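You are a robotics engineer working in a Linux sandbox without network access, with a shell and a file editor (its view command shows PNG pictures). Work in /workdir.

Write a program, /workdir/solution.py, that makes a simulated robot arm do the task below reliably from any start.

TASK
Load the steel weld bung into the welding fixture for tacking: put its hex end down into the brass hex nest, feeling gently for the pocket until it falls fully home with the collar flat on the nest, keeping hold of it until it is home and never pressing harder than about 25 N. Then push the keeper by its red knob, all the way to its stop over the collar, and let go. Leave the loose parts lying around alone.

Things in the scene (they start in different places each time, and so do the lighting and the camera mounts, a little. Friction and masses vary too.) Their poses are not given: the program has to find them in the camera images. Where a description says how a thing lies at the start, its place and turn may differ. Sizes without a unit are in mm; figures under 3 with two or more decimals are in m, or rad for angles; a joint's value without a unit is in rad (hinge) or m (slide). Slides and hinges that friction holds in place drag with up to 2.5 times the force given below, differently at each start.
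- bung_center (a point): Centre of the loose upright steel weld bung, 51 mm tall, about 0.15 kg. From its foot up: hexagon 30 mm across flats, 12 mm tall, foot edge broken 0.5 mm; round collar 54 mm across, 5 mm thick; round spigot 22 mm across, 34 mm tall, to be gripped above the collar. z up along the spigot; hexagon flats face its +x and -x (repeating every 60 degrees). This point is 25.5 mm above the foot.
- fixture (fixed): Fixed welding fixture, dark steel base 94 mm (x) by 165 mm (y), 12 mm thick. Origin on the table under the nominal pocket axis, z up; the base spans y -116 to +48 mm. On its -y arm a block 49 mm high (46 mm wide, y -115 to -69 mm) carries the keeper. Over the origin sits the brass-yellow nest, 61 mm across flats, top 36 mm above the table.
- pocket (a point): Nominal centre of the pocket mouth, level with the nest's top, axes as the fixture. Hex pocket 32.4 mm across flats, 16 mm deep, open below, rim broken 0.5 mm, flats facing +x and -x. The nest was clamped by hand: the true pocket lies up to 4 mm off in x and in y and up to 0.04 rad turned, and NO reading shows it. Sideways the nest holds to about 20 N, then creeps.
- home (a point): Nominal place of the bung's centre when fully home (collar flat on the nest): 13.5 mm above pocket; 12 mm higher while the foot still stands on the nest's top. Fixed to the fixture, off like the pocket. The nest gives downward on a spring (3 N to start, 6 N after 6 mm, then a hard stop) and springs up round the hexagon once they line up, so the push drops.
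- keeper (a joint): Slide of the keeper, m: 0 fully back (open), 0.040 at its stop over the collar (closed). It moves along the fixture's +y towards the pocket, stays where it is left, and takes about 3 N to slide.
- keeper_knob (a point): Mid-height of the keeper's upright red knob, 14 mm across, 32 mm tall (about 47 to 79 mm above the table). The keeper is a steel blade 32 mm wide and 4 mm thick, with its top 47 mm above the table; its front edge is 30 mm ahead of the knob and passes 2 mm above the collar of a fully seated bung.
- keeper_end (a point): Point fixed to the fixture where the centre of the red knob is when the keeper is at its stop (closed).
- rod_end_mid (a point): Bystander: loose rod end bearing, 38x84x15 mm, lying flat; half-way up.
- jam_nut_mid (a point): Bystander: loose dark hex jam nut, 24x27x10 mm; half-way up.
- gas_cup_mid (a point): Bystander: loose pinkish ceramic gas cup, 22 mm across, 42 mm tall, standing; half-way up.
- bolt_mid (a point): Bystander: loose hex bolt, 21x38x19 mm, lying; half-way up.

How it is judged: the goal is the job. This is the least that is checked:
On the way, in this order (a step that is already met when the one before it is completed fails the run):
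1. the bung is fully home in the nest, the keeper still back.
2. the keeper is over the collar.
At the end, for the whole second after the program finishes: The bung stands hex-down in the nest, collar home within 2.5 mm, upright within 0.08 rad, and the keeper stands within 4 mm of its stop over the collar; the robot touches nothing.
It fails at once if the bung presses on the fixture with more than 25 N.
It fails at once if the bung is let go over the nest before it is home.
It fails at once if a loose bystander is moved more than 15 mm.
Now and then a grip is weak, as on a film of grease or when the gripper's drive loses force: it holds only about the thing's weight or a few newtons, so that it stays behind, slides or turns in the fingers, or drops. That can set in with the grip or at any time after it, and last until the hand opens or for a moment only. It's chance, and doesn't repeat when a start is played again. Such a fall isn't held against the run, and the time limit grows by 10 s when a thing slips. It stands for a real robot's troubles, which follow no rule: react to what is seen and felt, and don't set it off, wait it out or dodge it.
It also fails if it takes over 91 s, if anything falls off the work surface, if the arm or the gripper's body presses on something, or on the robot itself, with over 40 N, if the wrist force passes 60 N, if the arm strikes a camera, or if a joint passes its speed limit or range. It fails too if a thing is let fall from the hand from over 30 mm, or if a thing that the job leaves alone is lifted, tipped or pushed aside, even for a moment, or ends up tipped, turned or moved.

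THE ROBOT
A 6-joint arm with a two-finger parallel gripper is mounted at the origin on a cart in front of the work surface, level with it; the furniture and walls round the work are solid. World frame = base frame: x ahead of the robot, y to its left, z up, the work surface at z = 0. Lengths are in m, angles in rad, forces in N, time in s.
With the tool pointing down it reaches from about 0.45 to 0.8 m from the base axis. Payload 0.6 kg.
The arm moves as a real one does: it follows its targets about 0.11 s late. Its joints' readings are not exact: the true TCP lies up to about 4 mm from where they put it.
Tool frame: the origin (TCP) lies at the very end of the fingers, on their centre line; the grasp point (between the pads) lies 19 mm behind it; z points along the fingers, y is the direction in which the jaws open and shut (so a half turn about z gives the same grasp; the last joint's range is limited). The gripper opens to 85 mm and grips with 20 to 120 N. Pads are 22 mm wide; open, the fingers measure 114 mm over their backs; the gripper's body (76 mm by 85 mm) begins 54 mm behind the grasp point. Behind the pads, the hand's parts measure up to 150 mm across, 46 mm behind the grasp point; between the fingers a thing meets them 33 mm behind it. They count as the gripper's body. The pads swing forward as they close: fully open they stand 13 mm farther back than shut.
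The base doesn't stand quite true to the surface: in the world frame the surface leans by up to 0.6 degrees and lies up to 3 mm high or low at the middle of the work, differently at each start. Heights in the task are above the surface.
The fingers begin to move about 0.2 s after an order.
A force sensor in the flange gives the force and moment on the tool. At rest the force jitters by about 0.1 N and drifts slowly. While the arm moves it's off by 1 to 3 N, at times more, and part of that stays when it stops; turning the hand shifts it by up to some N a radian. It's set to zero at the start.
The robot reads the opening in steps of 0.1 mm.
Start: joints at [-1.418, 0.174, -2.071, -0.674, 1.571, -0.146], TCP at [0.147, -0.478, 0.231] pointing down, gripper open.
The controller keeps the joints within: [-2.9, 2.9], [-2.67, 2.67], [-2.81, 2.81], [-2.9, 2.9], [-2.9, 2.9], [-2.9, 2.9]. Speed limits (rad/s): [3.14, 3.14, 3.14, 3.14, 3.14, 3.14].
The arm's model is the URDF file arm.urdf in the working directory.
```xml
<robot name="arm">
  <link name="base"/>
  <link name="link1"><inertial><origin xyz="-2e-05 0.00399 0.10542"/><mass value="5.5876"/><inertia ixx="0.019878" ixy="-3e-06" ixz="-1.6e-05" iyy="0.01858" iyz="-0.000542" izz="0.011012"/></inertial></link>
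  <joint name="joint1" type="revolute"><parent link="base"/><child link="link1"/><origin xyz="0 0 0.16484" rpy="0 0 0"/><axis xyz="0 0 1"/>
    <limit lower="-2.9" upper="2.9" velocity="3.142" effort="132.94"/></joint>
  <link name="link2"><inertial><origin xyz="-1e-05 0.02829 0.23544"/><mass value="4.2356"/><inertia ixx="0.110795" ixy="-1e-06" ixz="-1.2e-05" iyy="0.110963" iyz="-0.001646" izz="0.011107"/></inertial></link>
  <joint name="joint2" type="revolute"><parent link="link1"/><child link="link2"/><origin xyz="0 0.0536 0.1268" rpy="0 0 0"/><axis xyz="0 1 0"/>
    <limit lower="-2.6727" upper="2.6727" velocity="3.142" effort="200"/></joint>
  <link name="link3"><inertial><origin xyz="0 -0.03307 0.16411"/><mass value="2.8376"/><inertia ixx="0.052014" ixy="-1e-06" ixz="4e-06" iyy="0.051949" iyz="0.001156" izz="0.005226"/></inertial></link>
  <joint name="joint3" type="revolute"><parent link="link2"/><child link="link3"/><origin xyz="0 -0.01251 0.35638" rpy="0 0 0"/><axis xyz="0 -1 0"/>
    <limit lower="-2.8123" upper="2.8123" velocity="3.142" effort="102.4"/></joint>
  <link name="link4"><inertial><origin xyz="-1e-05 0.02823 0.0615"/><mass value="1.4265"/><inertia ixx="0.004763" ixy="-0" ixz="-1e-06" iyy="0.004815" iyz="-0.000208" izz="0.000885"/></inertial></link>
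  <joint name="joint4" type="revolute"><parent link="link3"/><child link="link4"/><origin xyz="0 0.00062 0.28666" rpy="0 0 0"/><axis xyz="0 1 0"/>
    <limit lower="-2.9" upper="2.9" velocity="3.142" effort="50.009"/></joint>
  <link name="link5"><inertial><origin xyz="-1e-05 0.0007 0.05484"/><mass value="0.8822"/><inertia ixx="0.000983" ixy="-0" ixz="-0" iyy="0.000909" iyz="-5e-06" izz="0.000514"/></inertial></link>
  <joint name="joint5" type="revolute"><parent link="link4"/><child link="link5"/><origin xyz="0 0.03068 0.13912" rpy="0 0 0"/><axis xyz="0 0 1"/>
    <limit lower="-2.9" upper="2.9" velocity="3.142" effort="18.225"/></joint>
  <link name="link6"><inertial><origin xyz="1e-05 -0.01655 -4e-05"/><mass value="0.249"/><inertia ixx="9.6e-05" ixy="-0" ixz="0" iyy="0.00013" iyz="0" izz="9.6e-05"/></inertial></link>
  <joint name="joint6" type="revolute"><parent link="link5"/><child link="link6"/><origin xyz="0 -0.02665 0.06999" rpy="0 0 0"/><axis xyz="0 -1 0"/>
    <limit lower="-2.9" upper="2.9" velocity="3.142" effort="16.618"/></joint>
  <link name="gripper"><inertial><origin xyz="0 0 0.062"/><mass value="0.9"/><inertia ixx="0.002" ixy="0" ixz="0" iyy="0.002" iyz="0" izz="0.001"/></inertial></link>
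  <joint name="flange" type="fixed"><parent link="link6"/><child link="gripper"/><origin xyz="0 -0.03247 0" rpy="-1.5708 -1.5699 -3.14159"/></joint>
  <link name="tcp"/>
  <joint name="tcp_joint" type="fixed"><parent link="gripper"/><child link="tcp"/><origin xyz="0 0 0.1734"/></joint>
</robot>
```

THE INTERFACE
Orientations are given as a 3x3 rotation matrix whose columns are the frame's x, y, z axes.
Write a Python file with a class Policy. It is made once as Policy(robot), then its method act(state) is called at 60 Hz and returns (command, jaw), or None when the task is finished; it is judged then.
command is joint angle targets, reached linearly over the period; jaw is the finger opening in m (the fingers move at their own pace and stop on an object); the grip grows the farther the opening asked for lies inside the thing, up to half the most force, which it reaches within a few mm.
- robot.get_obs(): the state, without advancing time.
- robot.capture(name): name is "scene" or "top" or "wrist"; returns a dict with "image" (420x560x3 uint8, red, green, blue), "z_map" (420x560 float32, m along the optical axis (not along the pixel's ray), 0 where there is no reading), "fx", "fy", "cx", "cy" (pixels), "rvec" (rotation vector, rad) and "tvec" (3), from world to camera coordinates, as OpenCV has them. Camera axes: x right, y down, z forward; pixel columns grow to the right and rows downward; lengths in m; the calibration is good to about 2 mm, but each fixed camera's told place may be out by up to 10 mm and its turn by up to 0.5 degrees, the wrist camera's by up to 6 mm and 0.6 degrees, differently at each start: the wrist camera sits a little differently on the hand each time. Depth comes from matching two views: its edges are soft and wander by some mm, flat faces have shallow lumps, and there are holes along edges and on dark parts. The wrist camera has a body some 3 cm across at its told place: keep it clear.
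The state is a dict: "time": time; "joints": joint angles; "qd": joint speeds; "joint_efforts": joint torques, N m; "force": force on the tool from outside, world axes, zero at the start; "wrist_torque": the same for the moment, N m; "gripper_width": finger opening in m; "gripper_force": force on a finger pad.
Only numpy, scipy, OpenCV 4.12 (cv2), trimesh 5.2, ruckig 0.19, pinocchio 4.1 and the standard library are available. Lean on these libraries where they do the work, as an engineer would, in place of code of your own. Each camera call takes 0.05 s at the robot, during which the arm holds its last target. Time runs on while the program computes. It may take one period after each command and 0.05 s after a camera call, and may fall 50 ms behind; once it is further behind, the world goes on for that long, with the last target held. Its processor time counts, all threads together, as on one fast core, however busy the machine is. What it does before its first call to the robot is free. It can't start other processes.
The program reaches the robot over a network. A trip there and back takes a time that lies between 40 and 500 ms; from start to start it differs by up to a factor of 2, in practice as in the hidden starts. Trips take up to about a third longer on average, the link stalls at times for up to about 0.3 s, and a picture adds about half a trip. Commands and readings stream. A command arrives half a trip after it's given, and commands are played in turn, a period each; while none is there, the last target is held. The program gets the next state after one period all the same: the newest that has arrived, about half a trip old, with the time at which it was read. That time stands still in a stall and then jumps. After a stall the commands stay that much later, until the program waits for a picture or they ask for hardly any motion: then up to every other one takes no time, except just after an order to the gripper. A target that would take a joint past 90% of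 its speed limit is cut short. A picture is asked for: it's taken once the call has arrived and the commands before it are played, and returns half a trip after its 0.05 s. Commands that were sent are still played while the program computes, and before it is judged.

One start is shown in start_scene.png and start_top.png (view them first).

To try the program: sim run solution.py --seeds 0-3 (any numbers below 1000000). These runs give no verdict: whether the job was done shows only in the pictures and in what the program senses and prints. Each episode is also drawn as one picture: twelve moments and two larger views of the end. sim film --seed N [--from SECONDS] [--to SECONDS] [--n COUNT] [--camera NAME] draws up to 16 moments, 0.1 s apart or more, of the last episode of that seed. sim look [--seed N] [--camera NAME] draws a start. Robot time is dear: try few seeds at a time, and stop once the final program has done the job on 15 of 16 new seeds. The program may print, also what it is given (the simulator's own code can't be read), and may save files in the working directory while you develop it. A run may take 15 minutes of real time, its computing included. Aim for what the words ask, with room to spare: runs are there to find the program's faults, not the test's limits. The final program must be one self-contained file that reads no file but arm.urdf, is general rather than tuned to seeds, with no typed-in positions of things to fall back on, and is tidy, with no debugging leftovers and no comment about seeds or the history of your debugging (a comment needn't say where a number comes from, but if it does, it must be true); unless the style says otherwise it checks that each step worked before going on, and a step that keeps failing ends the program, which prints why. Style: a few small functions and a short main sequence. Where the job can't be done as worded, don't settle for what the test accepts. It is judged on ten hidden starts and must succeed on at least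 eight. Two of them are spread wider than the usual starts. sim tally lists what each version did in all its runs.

View /workdir/start_scene.png

View /workdir/start_top.png

```bash
cd /workdir; ls -la; cat arm.urdf | head -50; sim --help; sim run --help; sim look --help; nproc
```

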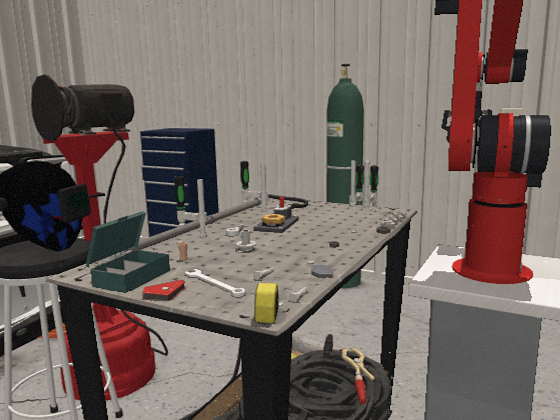

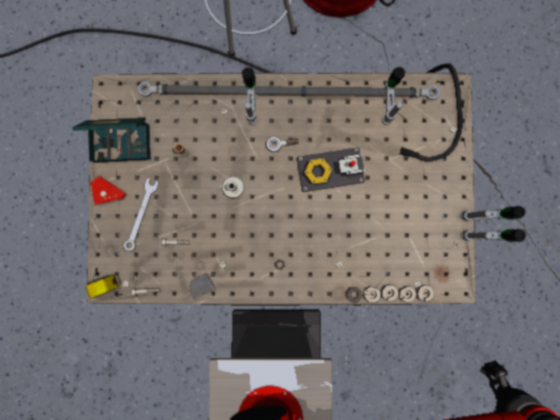

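```text
total 692
drwxr-xr-x  3 agent agent   4096 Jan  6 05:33 .
drwxr-xr-x 23 root  root    4096 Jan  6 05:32 ..
-rw-r--r--  1 agent agent   3061 Jan  1  1970 arm.urdf
drwxr-xr-x  2 agent agent   4096 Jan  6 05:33 pics
-rw-r--r--  1 agent agent 408557 Jan  1  1970 start_scene.png
-rw-r--r--  1 agent agent 279496 Jan  1  1970 start_top.png
<robot name="arm">
  <link name="base"/>
  <link name="link1"><inertial><origin xyz="-2e-05 0.00399 0.10542"/><mass value="5.5876"/><inertia ixx="0.019878" ixy="-3e-06" ixz="-1.6e-05" iyy="0.01858" iyz="-0.000542" izz="0.011012"/></inertial></link>
  <joint name="joint1" type="revolute"><parent link="base"/><child link="link1"/><origin xyz="0 0 0.16484" rpy="0 0 0"/><axis xyz="0 0 1"/>
    <limit lower="-2.9" upper="2.9" velocity="3.142" effort="132.94"/></joint>
  <link name="link2"><inertial><origin xyz="-1e-05 0.02829 0.23544"/><mass value="4.2356"/><inertia ixx="0.110795" ixy="-1e-06" ixz="-1.2e-05" iyy="0.110963" iyz="-0.001646" izz="0.011107"/></inertial></link>
  <joint name="joint2" type="revolute"><parent link="link1"/><child link="link2"/><origin xyz="0 0.0536 0.1268" rpy="0 0 0"/><axis xyz="0 1 0"/>
    <limit lower="-2.6727" upper="2.6727" velocity="3.142" effort="200"/></joint>
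  <link name="link3"><inertial><origin xyz="0 -0.03307 0.16411"/><mass value="2.8376"/><inertia ixx="0.052014" ixy="-1e-06" ixz="4e-06" iyy="0.051949" iyz="0.001156" izz="0.005226"/></inertial></link>
  <joint name="joint3" type="revolute"><parent link="link2"/><child link="link3"/><origin xyz="0 -0.01251 0.35638" rpy="0 0 0"/><axis xyz="0 -1 0"/>
    <limit lower="-2.8123" upper="2.8123" velocity="3.142" effort="102.4"/></joint>
  <link name="link4"><inertial><origin xyz="-1e-05 0.02823 0.0615"/><mass value="1.4265"/><inertia ixx="0.004763" ixy="-0" ixz="-1e-06" iyy="0.004815" iyz="-0.000208" izz="0.000885"/></inertial></link>
  <joint name="joint4" type="revolute"><parent link="link3"/><child link="link4"/><origin xyz="0 0.00062 0.28666" rpy="0 0 0"/><axis xyz="0 1 0"/>
    <limit lower="-2.9" upper="2.9" velocity="3.142" effort="50.009"/></joint>
  <link name="link5"><inertial><origin xyz="-1e-05 0.0007 0.05484"/><mass value="0.8822"/><inertia ixx="0.000983" ixy="-0" ixz="-0" iyy="0.000909" iyz="-5e-06" izz="0.000514"/></inertial></link>
  <joint name="joint5" type="revolute"><parent link="link4"/><child link="link5"/><origin xyz="0 0.03068 0.13912" rpy="0 0 0"/><axis xyz="0 0 1"/>
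    <limit lower="-2.9" upper="2.9" velocity="3.142" effort="18.225"/></joint>
  <link name="link6"><inertial><origin xyz="1e-05 -0.01655 -4e-05"/><mass value="0.249"/><inertia ixx="9.6e-05" ixy="-0" ixz="0" iyy="0.00013" iyz="0" izz="9.6e-05"/></inertial></link>
  <joint name="joint6" type="revolute"><parent link="link5"/><child link="link6"/><origin xyz="0 -0.02665 0.06999" rpy="0 0 0"/><axis xyz="0 -1 0"/>
    <limit lower="-2.9" upper="2.9" velocity="3.142" effort="16.618"/></joint>
  <link name="gripper"><inertial><origin xyz="0 0 0.062"/><mass value="0.9"/><inertia ixx="0.002" ixy="0" ixz="0" iyy="0.002" iyz="0" izz="0.001"/></inertial></link>
  <joint name="flange" type="fixed"><parent link="link6"/><child link="gripper"/><origin xyz="0 -0.03247 0" rpy="-1.5708 -1.5699 -3.14159"/></joint>
  <link name="tcp"/>
  <joint name="tcp_joint" type="fixed"><parent link="gripper"/><child link="tcp"/><origin xyz="0 0 0.1734"/></joint>
</robot>usage: sim [-h] {run,look,film,tally} ...

positional arguments:
  {run,look,film,tally}

options:
  -h, --help            show this help message and exit
usage: sim run [-h] [--seeds SEEDS] [--film] program

positional arguments:
  program

options:
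  -h, --help     show this help message and exit
  --seeds SEEDS
  --film
usage: sim look [-h] [--seed SEED] [--camera CAMERA]

options:
  -h, --help       show this help message and exit
  --seed SEED
  --camera CAMERA
4
```

```bash
cd /workdir; mkdir -p dev; cat > dev/cap.py <<'E'
import numpy as np, pickle, time
class Policy:
    def __init__(s, robot):
        s.r=robot
        d={n:robot.capture(n) for n in ("top","scene","wrist")}
        d['obs']=robot.get_obs()
        print(d['obs'])
        for n in ("top","scene","wrist"): print(n,{k:v for k,v in d[n].items() if k not in('image','z_map')})
        pickle.dump(d,open('dev/cap_%d.pkl'%int(time.time()*1000),'wb'))
    def act(s,state):
        return None
E
sim run dev/cap.py --seeds 0-3; ls dev pics; python -c "import matplotlib; print(matplotlib.__version__)"; sim film --help
```

```bash
cd /workdir; for s in 1 2 3 4 5 6 7 8; do sim look --seed $s --camera top; done; ls pics
```

```text
seed 0: ran (2.23 s)
  peaks (forces smoothed over 0.04 s; joint_speed as a share of its limit): {'wrist_N': 0.05, 'joint_speed': 0.0}
  printed:
    {'time': 0.8333, 'joints': array([-1.41831561,  0.17375397, -2.08010676, -0.66852652,  1.57082095,
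           -0.14621097]), 'qd': array([ 0.00539334,  0.00024873, -0.00032691, -0.0016303 ,  0.00058744,
            0.00140543]), 'joint_efforts': array([-4.44762036e-02, -2.44338122e+01,  1.58109254e+01, -4.66573947e+00,
            6.61448815e-03, -2.60401908e-03]), 'force': array([-0.04238551, -0.18347743,  0.13177324]), 'wrist_torque': array([0.00410862, 0.00486802, 0.0008851 ]), 'gripper_force': 0.0, 'gripper_width': 0.08544600000000001}
    top {'fx': 530.5536309939006, 'fy': 530.5536309939006, 'cx': 282.52432225402026, 'cy': 203.42817984303255, 'rvec': array([ 2.18070493, -2.1814114 ,  0.07737785]), 'tvec': array([-0.02829949,  0.5736821 ,  1.3451391 ])}
    scene {'fx': 497.44563790737266, 'fy': 497.44563790737266, 'cx': 281.81862607863485, 'cy': 214.6484716952324, 'rvec': array([ 0.51145035, -2.20172337,  1.70226368]), 'tvec': array([0.44412052, 0.12269094, 1.13870714])}
    wrist {'fx': 354.95531396885974, 'fy': 354.95531396885974, 'cx': 287.13867792799084, 'cy': 214.74311977925393, 'rvec': array([-0.45498148,  3.03035995,  0.45640611]), 'tvec': array([-0.00877073,  0.43416269,  0.51964609])}
seed 1: ran (2.18 s)
  peaks (forces smoothed over 0.04 s; joint_speed as a share of its limit): {'wrist_N': 0.43, 'joint_speed': 0.0}
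  printed:
    {'time': 0.8167, 'joints': array([-1.41833509,  0.17965442, -2.08016961, -0.66837583,  1.57078331,
           -0.14622361]), 'qd': array([ 0.00032412, -0.00434225,  0.00107151,  0.00018549, -0.00038804,
            0.00051285]), 'joint_efforts': array([ 1.73132879e-01, -2.21815213e+01,  1.58677002e+01, -4.76759984e+00,
            1.25865401e-02, -6.07296466e-03]), 'force': array([-0.15927441,  0.57868398, -0.41999356]), 'wrist_torque': array([ 0.01762974, -0.00194925, -0.00187445]), 'gripper_force': 0.0, 'gripper_width': 0.08544600000000001}
    top {'fx': 530.5536309939006, 'fy': 530.5536309939006, 'cx': 282.52432225402026, 'cy': 203.42817984303255, 'rvec': array([ 2.18068982, -2.22262185,  0.05165604]), 'tvec': array([-0.03089098,  0.53607028,  1.35260032])}
    scene {'fx': 497.44563790737266, 'fy': 497.44563790737266, 'cx': 281.81862607863485, 'cy': 214.6484716952324, 'rvec': array([ 0.57064271, -2.1910188 ,  1.70328394]), 'tvec': array([0.49493036, 0.12834296, 1.13566835])}
    wrist {'fx': 354.95531396885974, 'fy': 354.95531396885974, 'cx': 287.13867792799084, 'cy': 214.74311977925393, 'rvec': array([-0.45482212,  3.0289412 ,  0.46565496]), 'tvec': array([-0.00853038,  0.43245803,  0.51915747])}
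seed 2: ran (2.24 s)
  peaks (forces smoothed over 0.04 s; joint_speed as a share of its limit): {'wrist_N': 0.05, 'joint_speed': 0.0}
  printed:
    {'time': 0.8667, 'joints': array([-1.41824823,  0.17370533, -2.08012052, -0.66853841,  1.57080826,
           -0.14618079]), 'qd': array([ 0.00201368,  0.00293543, -0.0020148 ,  0.00167578,  0.00208194,
            0.00019088]), 'joint_efforts': array([-9.94769643e-02, -2.44063139e+01,  1.58160195e+01, -4.66591036e+00,
            2.43503521e-03, -4.61750577e-03]), 'force': array([ 0.06130464, -0.24431956, -0.03124679]), 'wrist_torque': array([ 0.00379303, -0.01934642, -0.0013711 ]), 'gripper_force': 0.0, 'gripper_width': 0.08544600000000001}
    top {'fx': 530.5536309939006, 'fy': 530.5536309939006, 'cx': 282.52432225402026, 'cy': 203.42817984303255, 'rvec': array([ 2.14335001, -2.2097579 ,  0.0700034 ]), 'tvec': array([-0.02291717,  0.55993222,  1.36822238])}
    scene {'fx': 497.44563790737266, 'fy': 497.44563790737266, 'cx': 281.81862607863485, 'cy': 214.6484716952324, 'rvec': array([ 0.55874121, -2.20217178,  1.69740434]), 'tvec': array([0.45371202, 0.12559009, 1.13827521])}
    wrist {'fx': 354.95531396885974, 'fy': 354.95531396885974, 'cx': 287.13867792799084, 'cy': 214.74311977925393, 'rvec': array([-0.45501552,  3.03036288,  0.4563781 ]), 'tvec': array([-0.00878149,  0.43417227,  0.51964226])}
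seed 3: ran (2.12 s)
  peaks (forces smoothed over 0.04 s; joint_speed as a share of its limit): {'wrist_N': 0.04, 'joint_speed': 0.0}
  printed:
    {'time': 0.75, 'joints': array([-1.41820571,  0.17372753, -2.08010699, -0.66851881,  1.57084385,
           -0.14617014]), 'qd': array([-0.00023698, -0.0030297 , -0.00277083, -0.00098099,  0.0015653 ,
           -0.00072725]), 'joint_efforts': array([-2.23946352e-01, -2.45206972e+01,  1.57684869e+01, -4.66064814e+00,
           -1.21885286e-02, -3.33399280e-03]), 'force': array([-0.11945014,  0.07468875,  0.02073316]), 'wrist_torque': array([0.00117861, 0.00271307, 0.00285895]), 'gripper_force': 0.0, 'gripper_width': 0.08544600000000001}
    top {'fx': 530.5536309939006, 'fy': 530.5536309939006, 'cx': 282.52432225402026, 'cy': 203.42817984303255, 'rvec': array([ 2.17108017, -2.19831245,  0.07111438]), 'tvec': array([-0.03813827,  0.55170056,  1.36349856])}
    scene {'fx': 497.44563790737266, 'fy': 497.44563790737266, 'cx': 281.81862607863485, 'cy': 214.6484716952324, 'rvec': array([ 0.57586878, -2.17838493,  1.72611023]), 'tvec': array([0.46951388, 0.15008408, 1.14003512])}
    wrist {'fx': 354.95531396885974, 'fy': 354.95531396885974, 'cx': 287.13867792799084, 'cy': 214.74311977925393, 'rvec': array([-0.45510716,  3.03036344,  0.45639522]), 'tvec': array([-0.00876075,  0.43417054,  0.5196464 ])}
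4 run
dev:
cap.py
cap_1799213603231.pkl
cap_1799213603270.pkl
cap_1799213603340.pkl
cap_1799213603389.pkl

pics:
usage: sim film [-h] [--seed SEED] [--from START] [--to STOP] [--n N]
                [--camera CAMERA]

options:
  -h, --help       show this help message and exit
  --seed SEED
  --from START
  --to STOP
  --n N
  --camera CAMERA
Traceback (most recent call last):
  File "<string>", line 1, in <module>
    import matplotlib; print(matplotlib.__version__)
    ^^^^^^^^^^^^^^^^^
ModuleNotFoundError: No module named 'matplotlib'
```

```text
picture: /workdir/pics/look_1.png
picture: /workdir/pics/look_2.png
picture: /workdir/pics/look_3.png
picture: /workdir/pics/look_4.png
picture: /workdir/pics/look_5.png
picture: /workdir/pics/look_6.png
picture: /workdir/pics/look_7.png
picture: /workdir/pics/look_8.png
look_1.png
look_2.png
look_3.png
look_4.png
look_5.png
look_6.png
look_7.png
look_8.png
```

```bash
cd /workdir; cat > dev/v.py <<'E'
import cv2, numpy as np, glob, pickle
ims=[cv2.imread(f'pics/look_{i}.png') for i in range(1,9)]
print(ims[0].shape)
ims=[cv2.resize(i[50:330,70:500],None,fx=1.2,fy=1.2) for i in ims]
cv2.imwrite('pics/m.png',np.vstack([np.hstack(ims[i:i+3]) if i<6 else np.hstack(ims[6:]+[ims[0]*0]) for i in (0,3,6)]))
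rows=[]
for f in sorted(glob.glob('dev/cap_*.pkl'))[:2]:
    d=pickle.load(open(f,'rb'))
    c=d['top']
    R=cv2.Rodrigues(c['rvec'])[0]
    v,u=np.mgrid[:420,:560]; z=c['z_map']
    P=(np.dstack([(u-c['cx'])/c['fx']*z,(v-c['cy'])/c['fy']*z,z])-c['tvec'])@R
    h=cv2.applyColorMap(np.clip((P[...,2]+.02)/.1*255,0,255).astype('u1'),cv2.COLORMAP_JET); h[z==0]=0
    rows.append(np.hstack([cv2.resize(x[60:320,130:430],None,fx=2.5,fy=2.5,interpolation=0) for x in (c['image'][...,::-1],h)]))
    w=d['wrist']; R=cv2.Rodrigues(w['rvec'])[0]; print(R.T, -R.T@w['tvec'])
    cv2.imwrite('pics/w.png',w['image'][...,::-1])
cv2.imwrite('pics/m2.png',np.vstack(rows))
E
python dev/v.py
```

View /workdir/pics/m.png

View /workdir/pics/m2.png

View /workdir/pics/w.png

```text
(420, 560, 3)
[[-9.55919623e-01 -2.80831630e-01 -8.57395502e-02]
 [-2.93627433e-01  9.13481857e-01  2.81662614e-01]
 [-7.78247363e-04  2.94422303e-01 -9.55675103e-01]] [ 0.15810849 -0.54554427  0.36877682]
[[-0.95596979 -0.28038867 -0.08662537]
 [-0.29346075  0.91175469  0.28737462]
 [-0.0015955   0.30014261 -0.95389301]] [ 0.15807375 -0.54599165  0.36540799]
```

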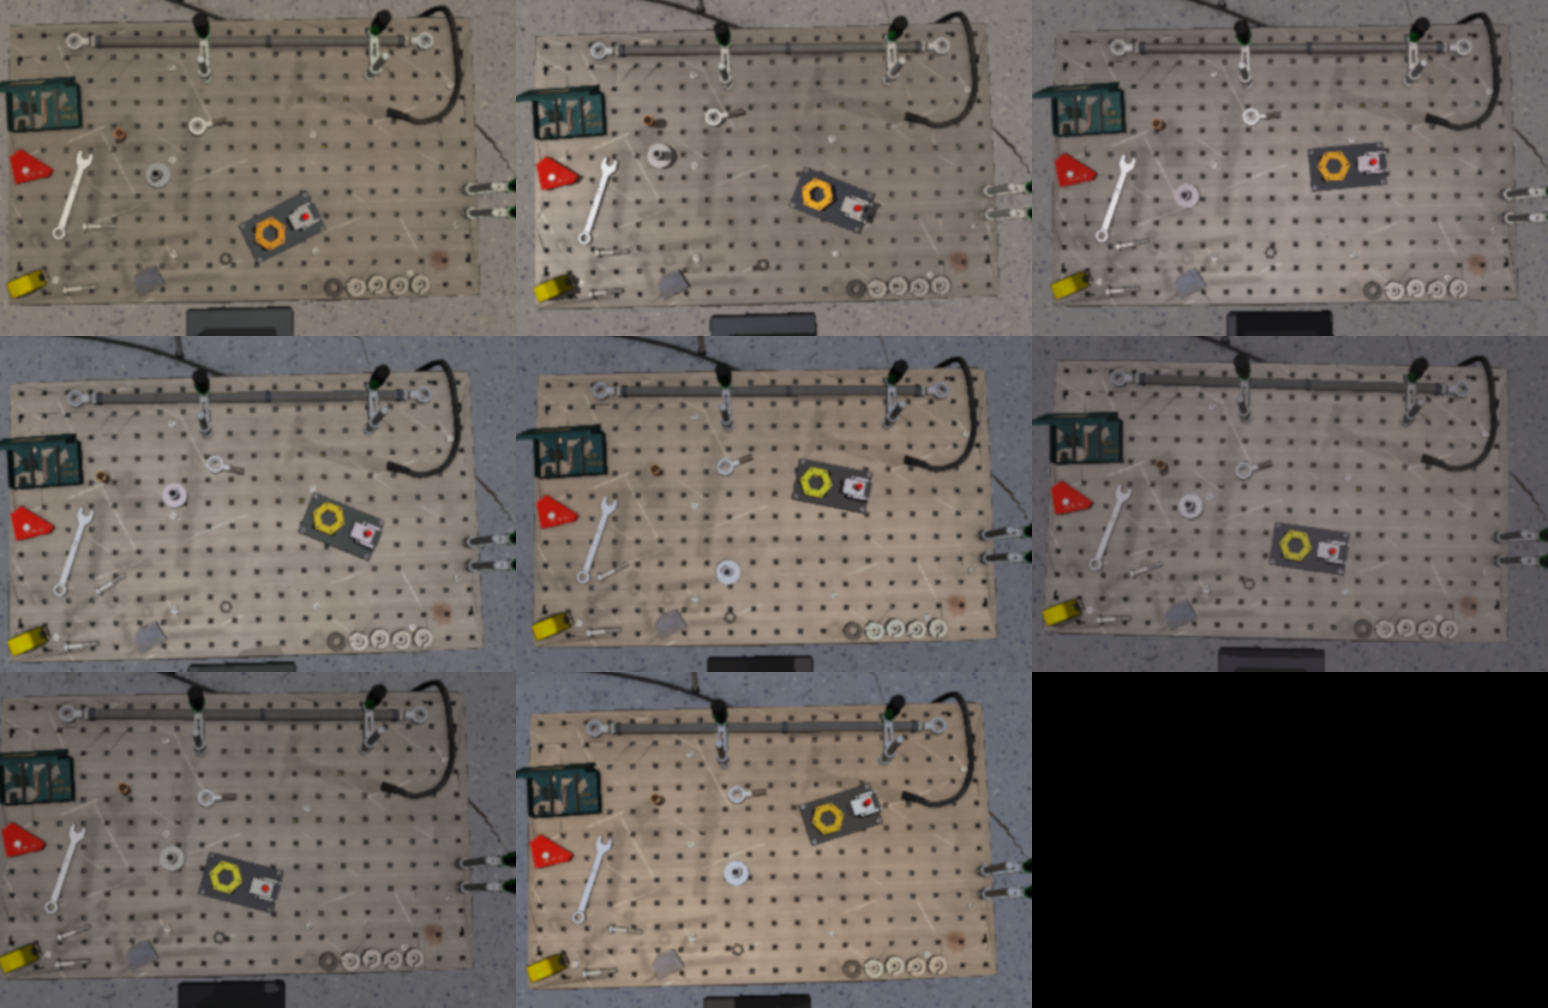

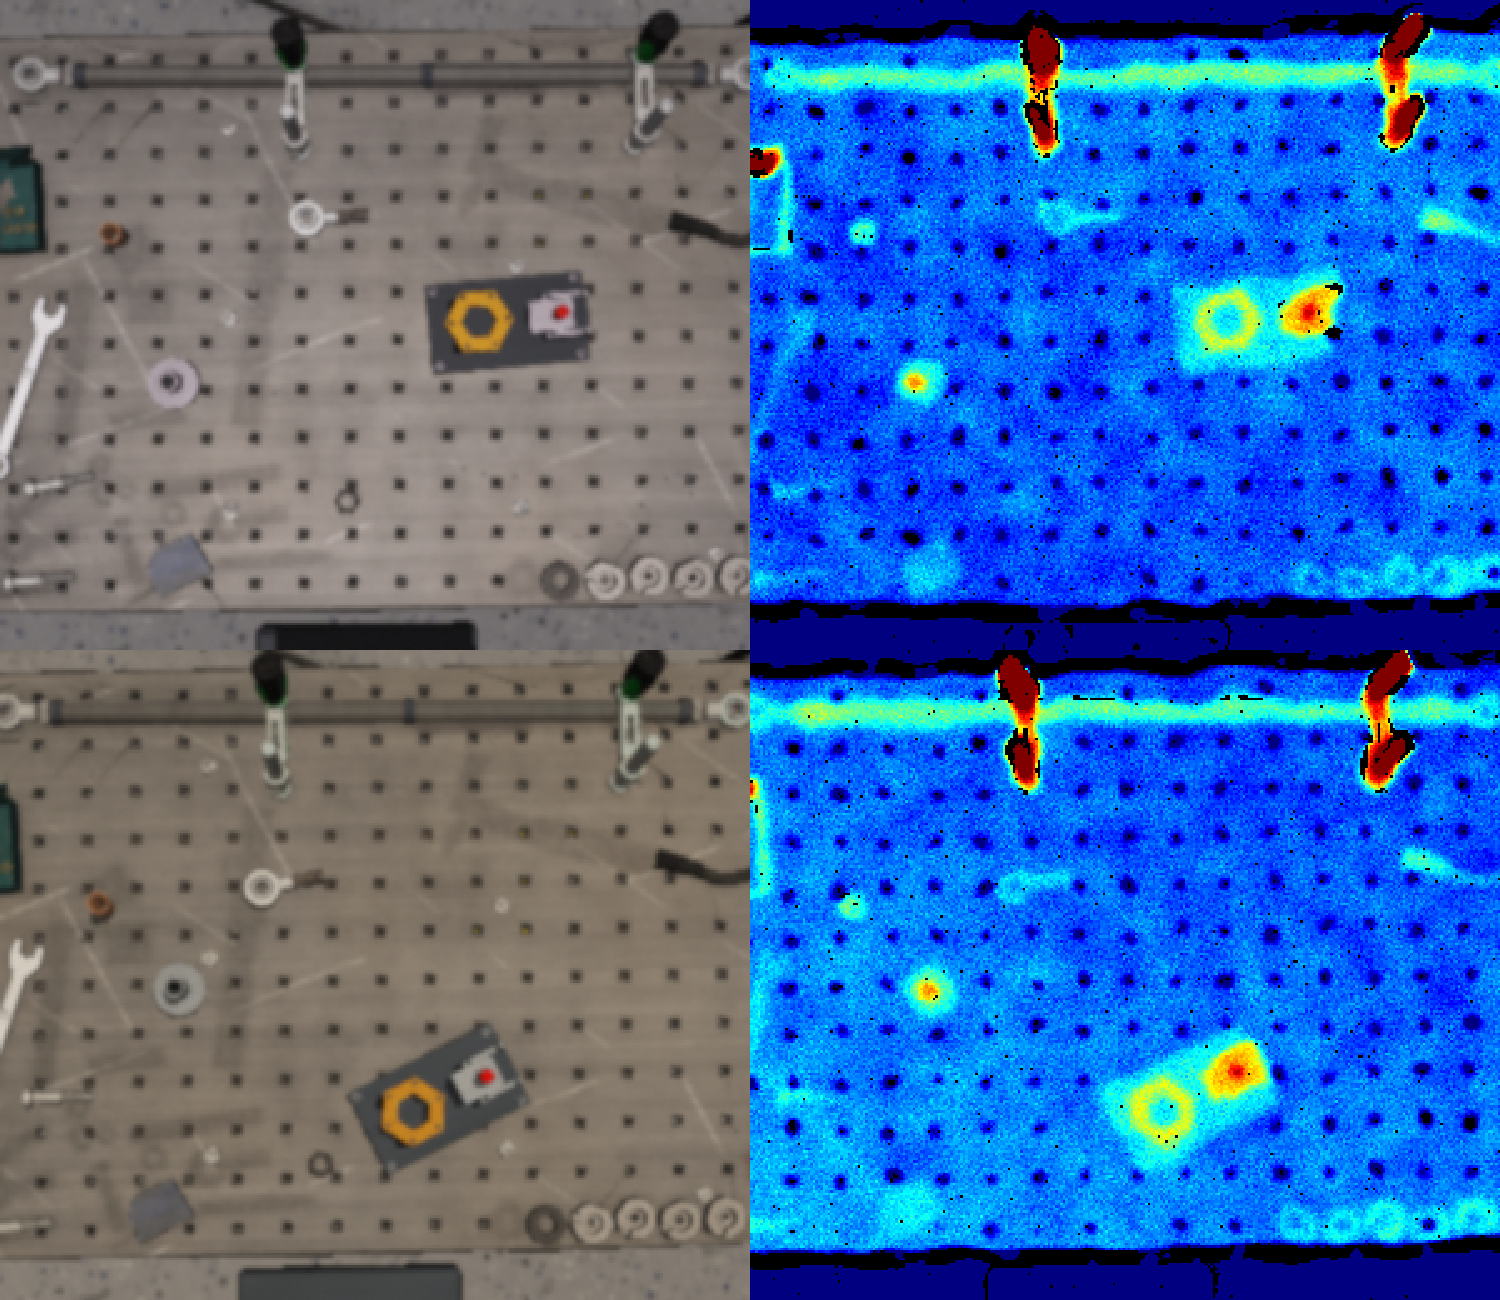

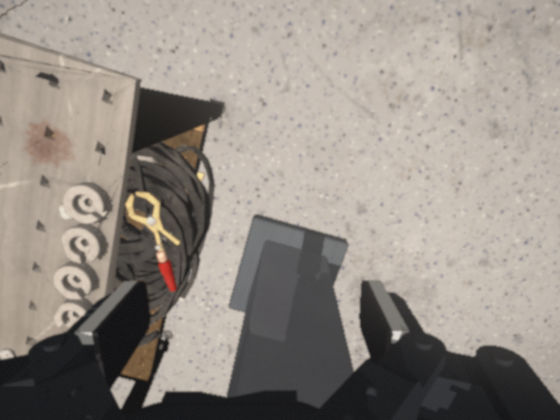

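```bash
cd /workdir; cat > dev/base.py <<'E'
import numpy as np, cv2, pinocchio as pin
from scipy.spatial.transform import Rotation
from ruckig import Ruckig, InputParameter, Trajectory
DT=1/60
MODEL=pin.buildModelFromUrdf('arm.urdf'); DATA=MODEL.createData(); TCP=MODEL.getFrameId('tcp')
def fk(q):
    pin.framesForwardKinematics(MODEL,DATA,np.asarray(q,float)); M=DATA.oMf[TCP]
    return M.translation.copy(),M.rotation.copy()
def ik(p,R,q):
    q=np.array(q,float)
    for _ in range(80):
        p0,R0=fk(q); e=np.r_[p-p0,pin.log3(R@R0.T)]
        if np.abs(e).max()<1e-6: return q if (np.abs(q)<MODEL.upperPositionLimit-0.06).all() else None
        J=pin.computeFrameJacobian(MODEL,DATA,q,TCP,pin.LOCAL_WORLD_ALIGNED)
        d=np.linalg.solve(J.T@J+1e-5*np.eye(6),J.T@e)
        q+=d*min(1,0.3/np.abs(d).max())
def down(yaw,tilt=0):
    return Rotation.from_euler('ZY',[yaw,np.pi+tilt]).as_matrix()
def cloud(c):
    R=cv2.Rodrigues(c['rvec'])[0]; z=c['z_map']; v,u=np.mgrid[:420,:560]
    return (np.dstack([(u-c['cx'])/c['fx']*z,(v-c['cy'])/c['fy']*z,z])-c['tvec'])@R
def plane(P):
    P=P[np.abs(P[:,2])<0.03][::7]; A=np.c_[P[:,:2],np.ones(len(P))]; k=np.ones(len(P),bool)
    for t in (0.008,0.005,0.004,0.003):
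        c=np.linalg.lstsq(A[k],P[k,2],rcond=None)[0]; k=np.abs(A@c-P[:,2])<t
    return c
def top_find(c):
    P=cloud(c); ok=c['z_map']>0; r=np.hypot(P[...,0],P[...,1]); work=ok&(r>0.40)&(r<0.86)&(P[...,0]>.3)
    pl=plane(P[work]); h=P[...,2]-P[...,:2]@pl[:2]-pl[2]
    hsv=cv2.cvtColor(c['image'],cv2.COLOR_RGB2HSV)
    def blobs(m):
        n,l=cv2.connectedComponents(m.astype('u1')); return [(P[l==i].mean(0),(l==i).sum()) for i in range(1,n)]
    ys=[b for b in blobs(work&(hsv[...,0]>10)&(hsv[...,0]<40)&(hsv[...,1]>130)&(h>.015)&(h<.05)) if b[1]>100]
    rs=[b for b in blobs(work&((hsv[...,0]<8)|(hsv[...,0]>170))&(hsv[...,1]>130)&(h>.04)&(h<.1)) if b[1]>5]
    y,k=min(((a[0],b[0]) for a in ys for b in rs),key=lambda t:abs(np.linalg.norm((t[0]-t[1])[:2])-.09))
    v,u=np.mgrid[-16:17,-16:17]*(1.35/c['fx']); rr=np.hypot(u,v)
    T=cv2.GaussianBlur(np.where(rr<.011,.051,np.where(rr<.027,.017,0)).astype('f4'),(0,0),1.5)
    hh=np.where(ok,np.clip(h,-.003,.08),0).astype('f4')
    s=np.pad(cv2.matchTemplate(hh,T,cv2.TM_SQDIFF),16,constant_values=9); s[~work]=9
    i=np.unravel_index(s.argmin(),s.shape); s2=s.copy(); s2[i[0]-10:i[0]+10,i[1]-10:i[1]+10]=9
    print('bung',P[i],np.sqrt(s.min()/T.size),np.sqrt(s2.min()/T.size),'nest',y,'knob',k,'plane',pl)
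    return P[i],y,k
E
cat > dev/t1.py <<'E'
import sys; sys.path.insert(0,'dev')
from base import *
import glob,pickle
np.set_printoptions(precision=4,suppress=True)
for f in sorted(glob.glob('dev/cap_*.pkl')):
    d=pickle.load(open(f,'rb')); top_find(d['top'])
    p,R=fk(d['obs']['joints']); w=d['wrist']; Rc=cv2.Rodrigues(w['rvec'])[0]
    print(p,R.T@(-Rc.T@w['tvec']-p)); 
print(R,R.T@Rc.T)
for n in ('scene','top'):
    w=d[n]; Rc=cv2.Rodrigues(w['rvec'])[0]; print(-Rc.T@w['tvec'])
q0=d['obs']['joints'].copy(); q0[0]=0
for yaw in np.arange(-4,5)*np.pi/4:
    print(round(yaw,2),ik(np.array([.6,0,.1]),down(yaw),q0))
E
python dev/t1.py
```

```text
bung [0.5298 0.1748 0.0534] 0.004506183 0.008247349 nest [ 0.5886 -0.145   0.0327] knob [ 0.5941 -0.226   0.0667] plane [ 0.0065 -0.0024 -0.0014]
[ 0.146  -0.473   0.2262] [ 0.0709  0.0094 -0.1436]
bung [0.5558 0.1614 0.0564] 0.003737362 0.008406212 nest [ 0.4312 -0.0693  0.0352] knob [ 0.4655 -0.1421  0.0623] plane [-0.0128  0.0062  0.0116]
[ 0.1458 -0.4725  0.2232] [ 0.0709  0.0094 -0.1437]
bung [0.6251 0.1916 0.0578] 0.0037384017 0.00848096 nest [ 0.5604 -0.0703  0.0376] knob [ 0.5174 -0.1518  0.0774] plane [-0.0034  0.0067  0.0111]
[ 0.1459 -0.473   0.2262] [ 0.0709  0.0094 -0.1436]
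bung [0.6287 0.1995 0.0605] 0.004243692 0.0085638985 nest [ 0.5345 -0.1385  0.0357] knob [ 0.5003 -0.2201  0.0691] plane [0.003  0.0102 0.0061]
[ 0.146  -0.473   0.2262] [ 0.0709  0.0094 -0.1436]
[[ 0.2934 -0.956  -0.0022]
 [-0.9559 -0.2934  0.0143]
 [-0.0143 -0.0021 -0.9999]] [[ 0.0001 -0.9598 -0.2807]
 [ 1.     -0.0003  0.0013]
 [-0.0014 -0.2807  0.9598]]
[-0.1149  1.1552  0.4119]
[ 0.4529 -0.0549  1.4064]
-3.14 [-0.1209  0.6801 -1.8592 -0.9685  1.5708 -0.1218]
-2.36 [-0.1209  0.6801 -1.8592 -0.9685  1.5708 -0.9072]
-1.57 [-0.1209  0.6801 -1.8592 -0.9685  1.5708 -1.6926]
-0.79 [-0.1209  0.6801 -1.8592 -0.9685  1.5708 -2.478 ]
0.0 None
0.79 [-0.1209  0.6801 -1.8592 -0.9685  1.5708  2.2344]
1.57 [-0.1209  0.6801 -1.8592 -0.9685  1.5708  1.449 ]
2.36 [-0.1209  0.6801 -1.8592 -0.9685  1.5708  0.6636]
3.14 [-0.1209  0.6801 -1.8592 -0.9685  1.5708 -0.1218]
```

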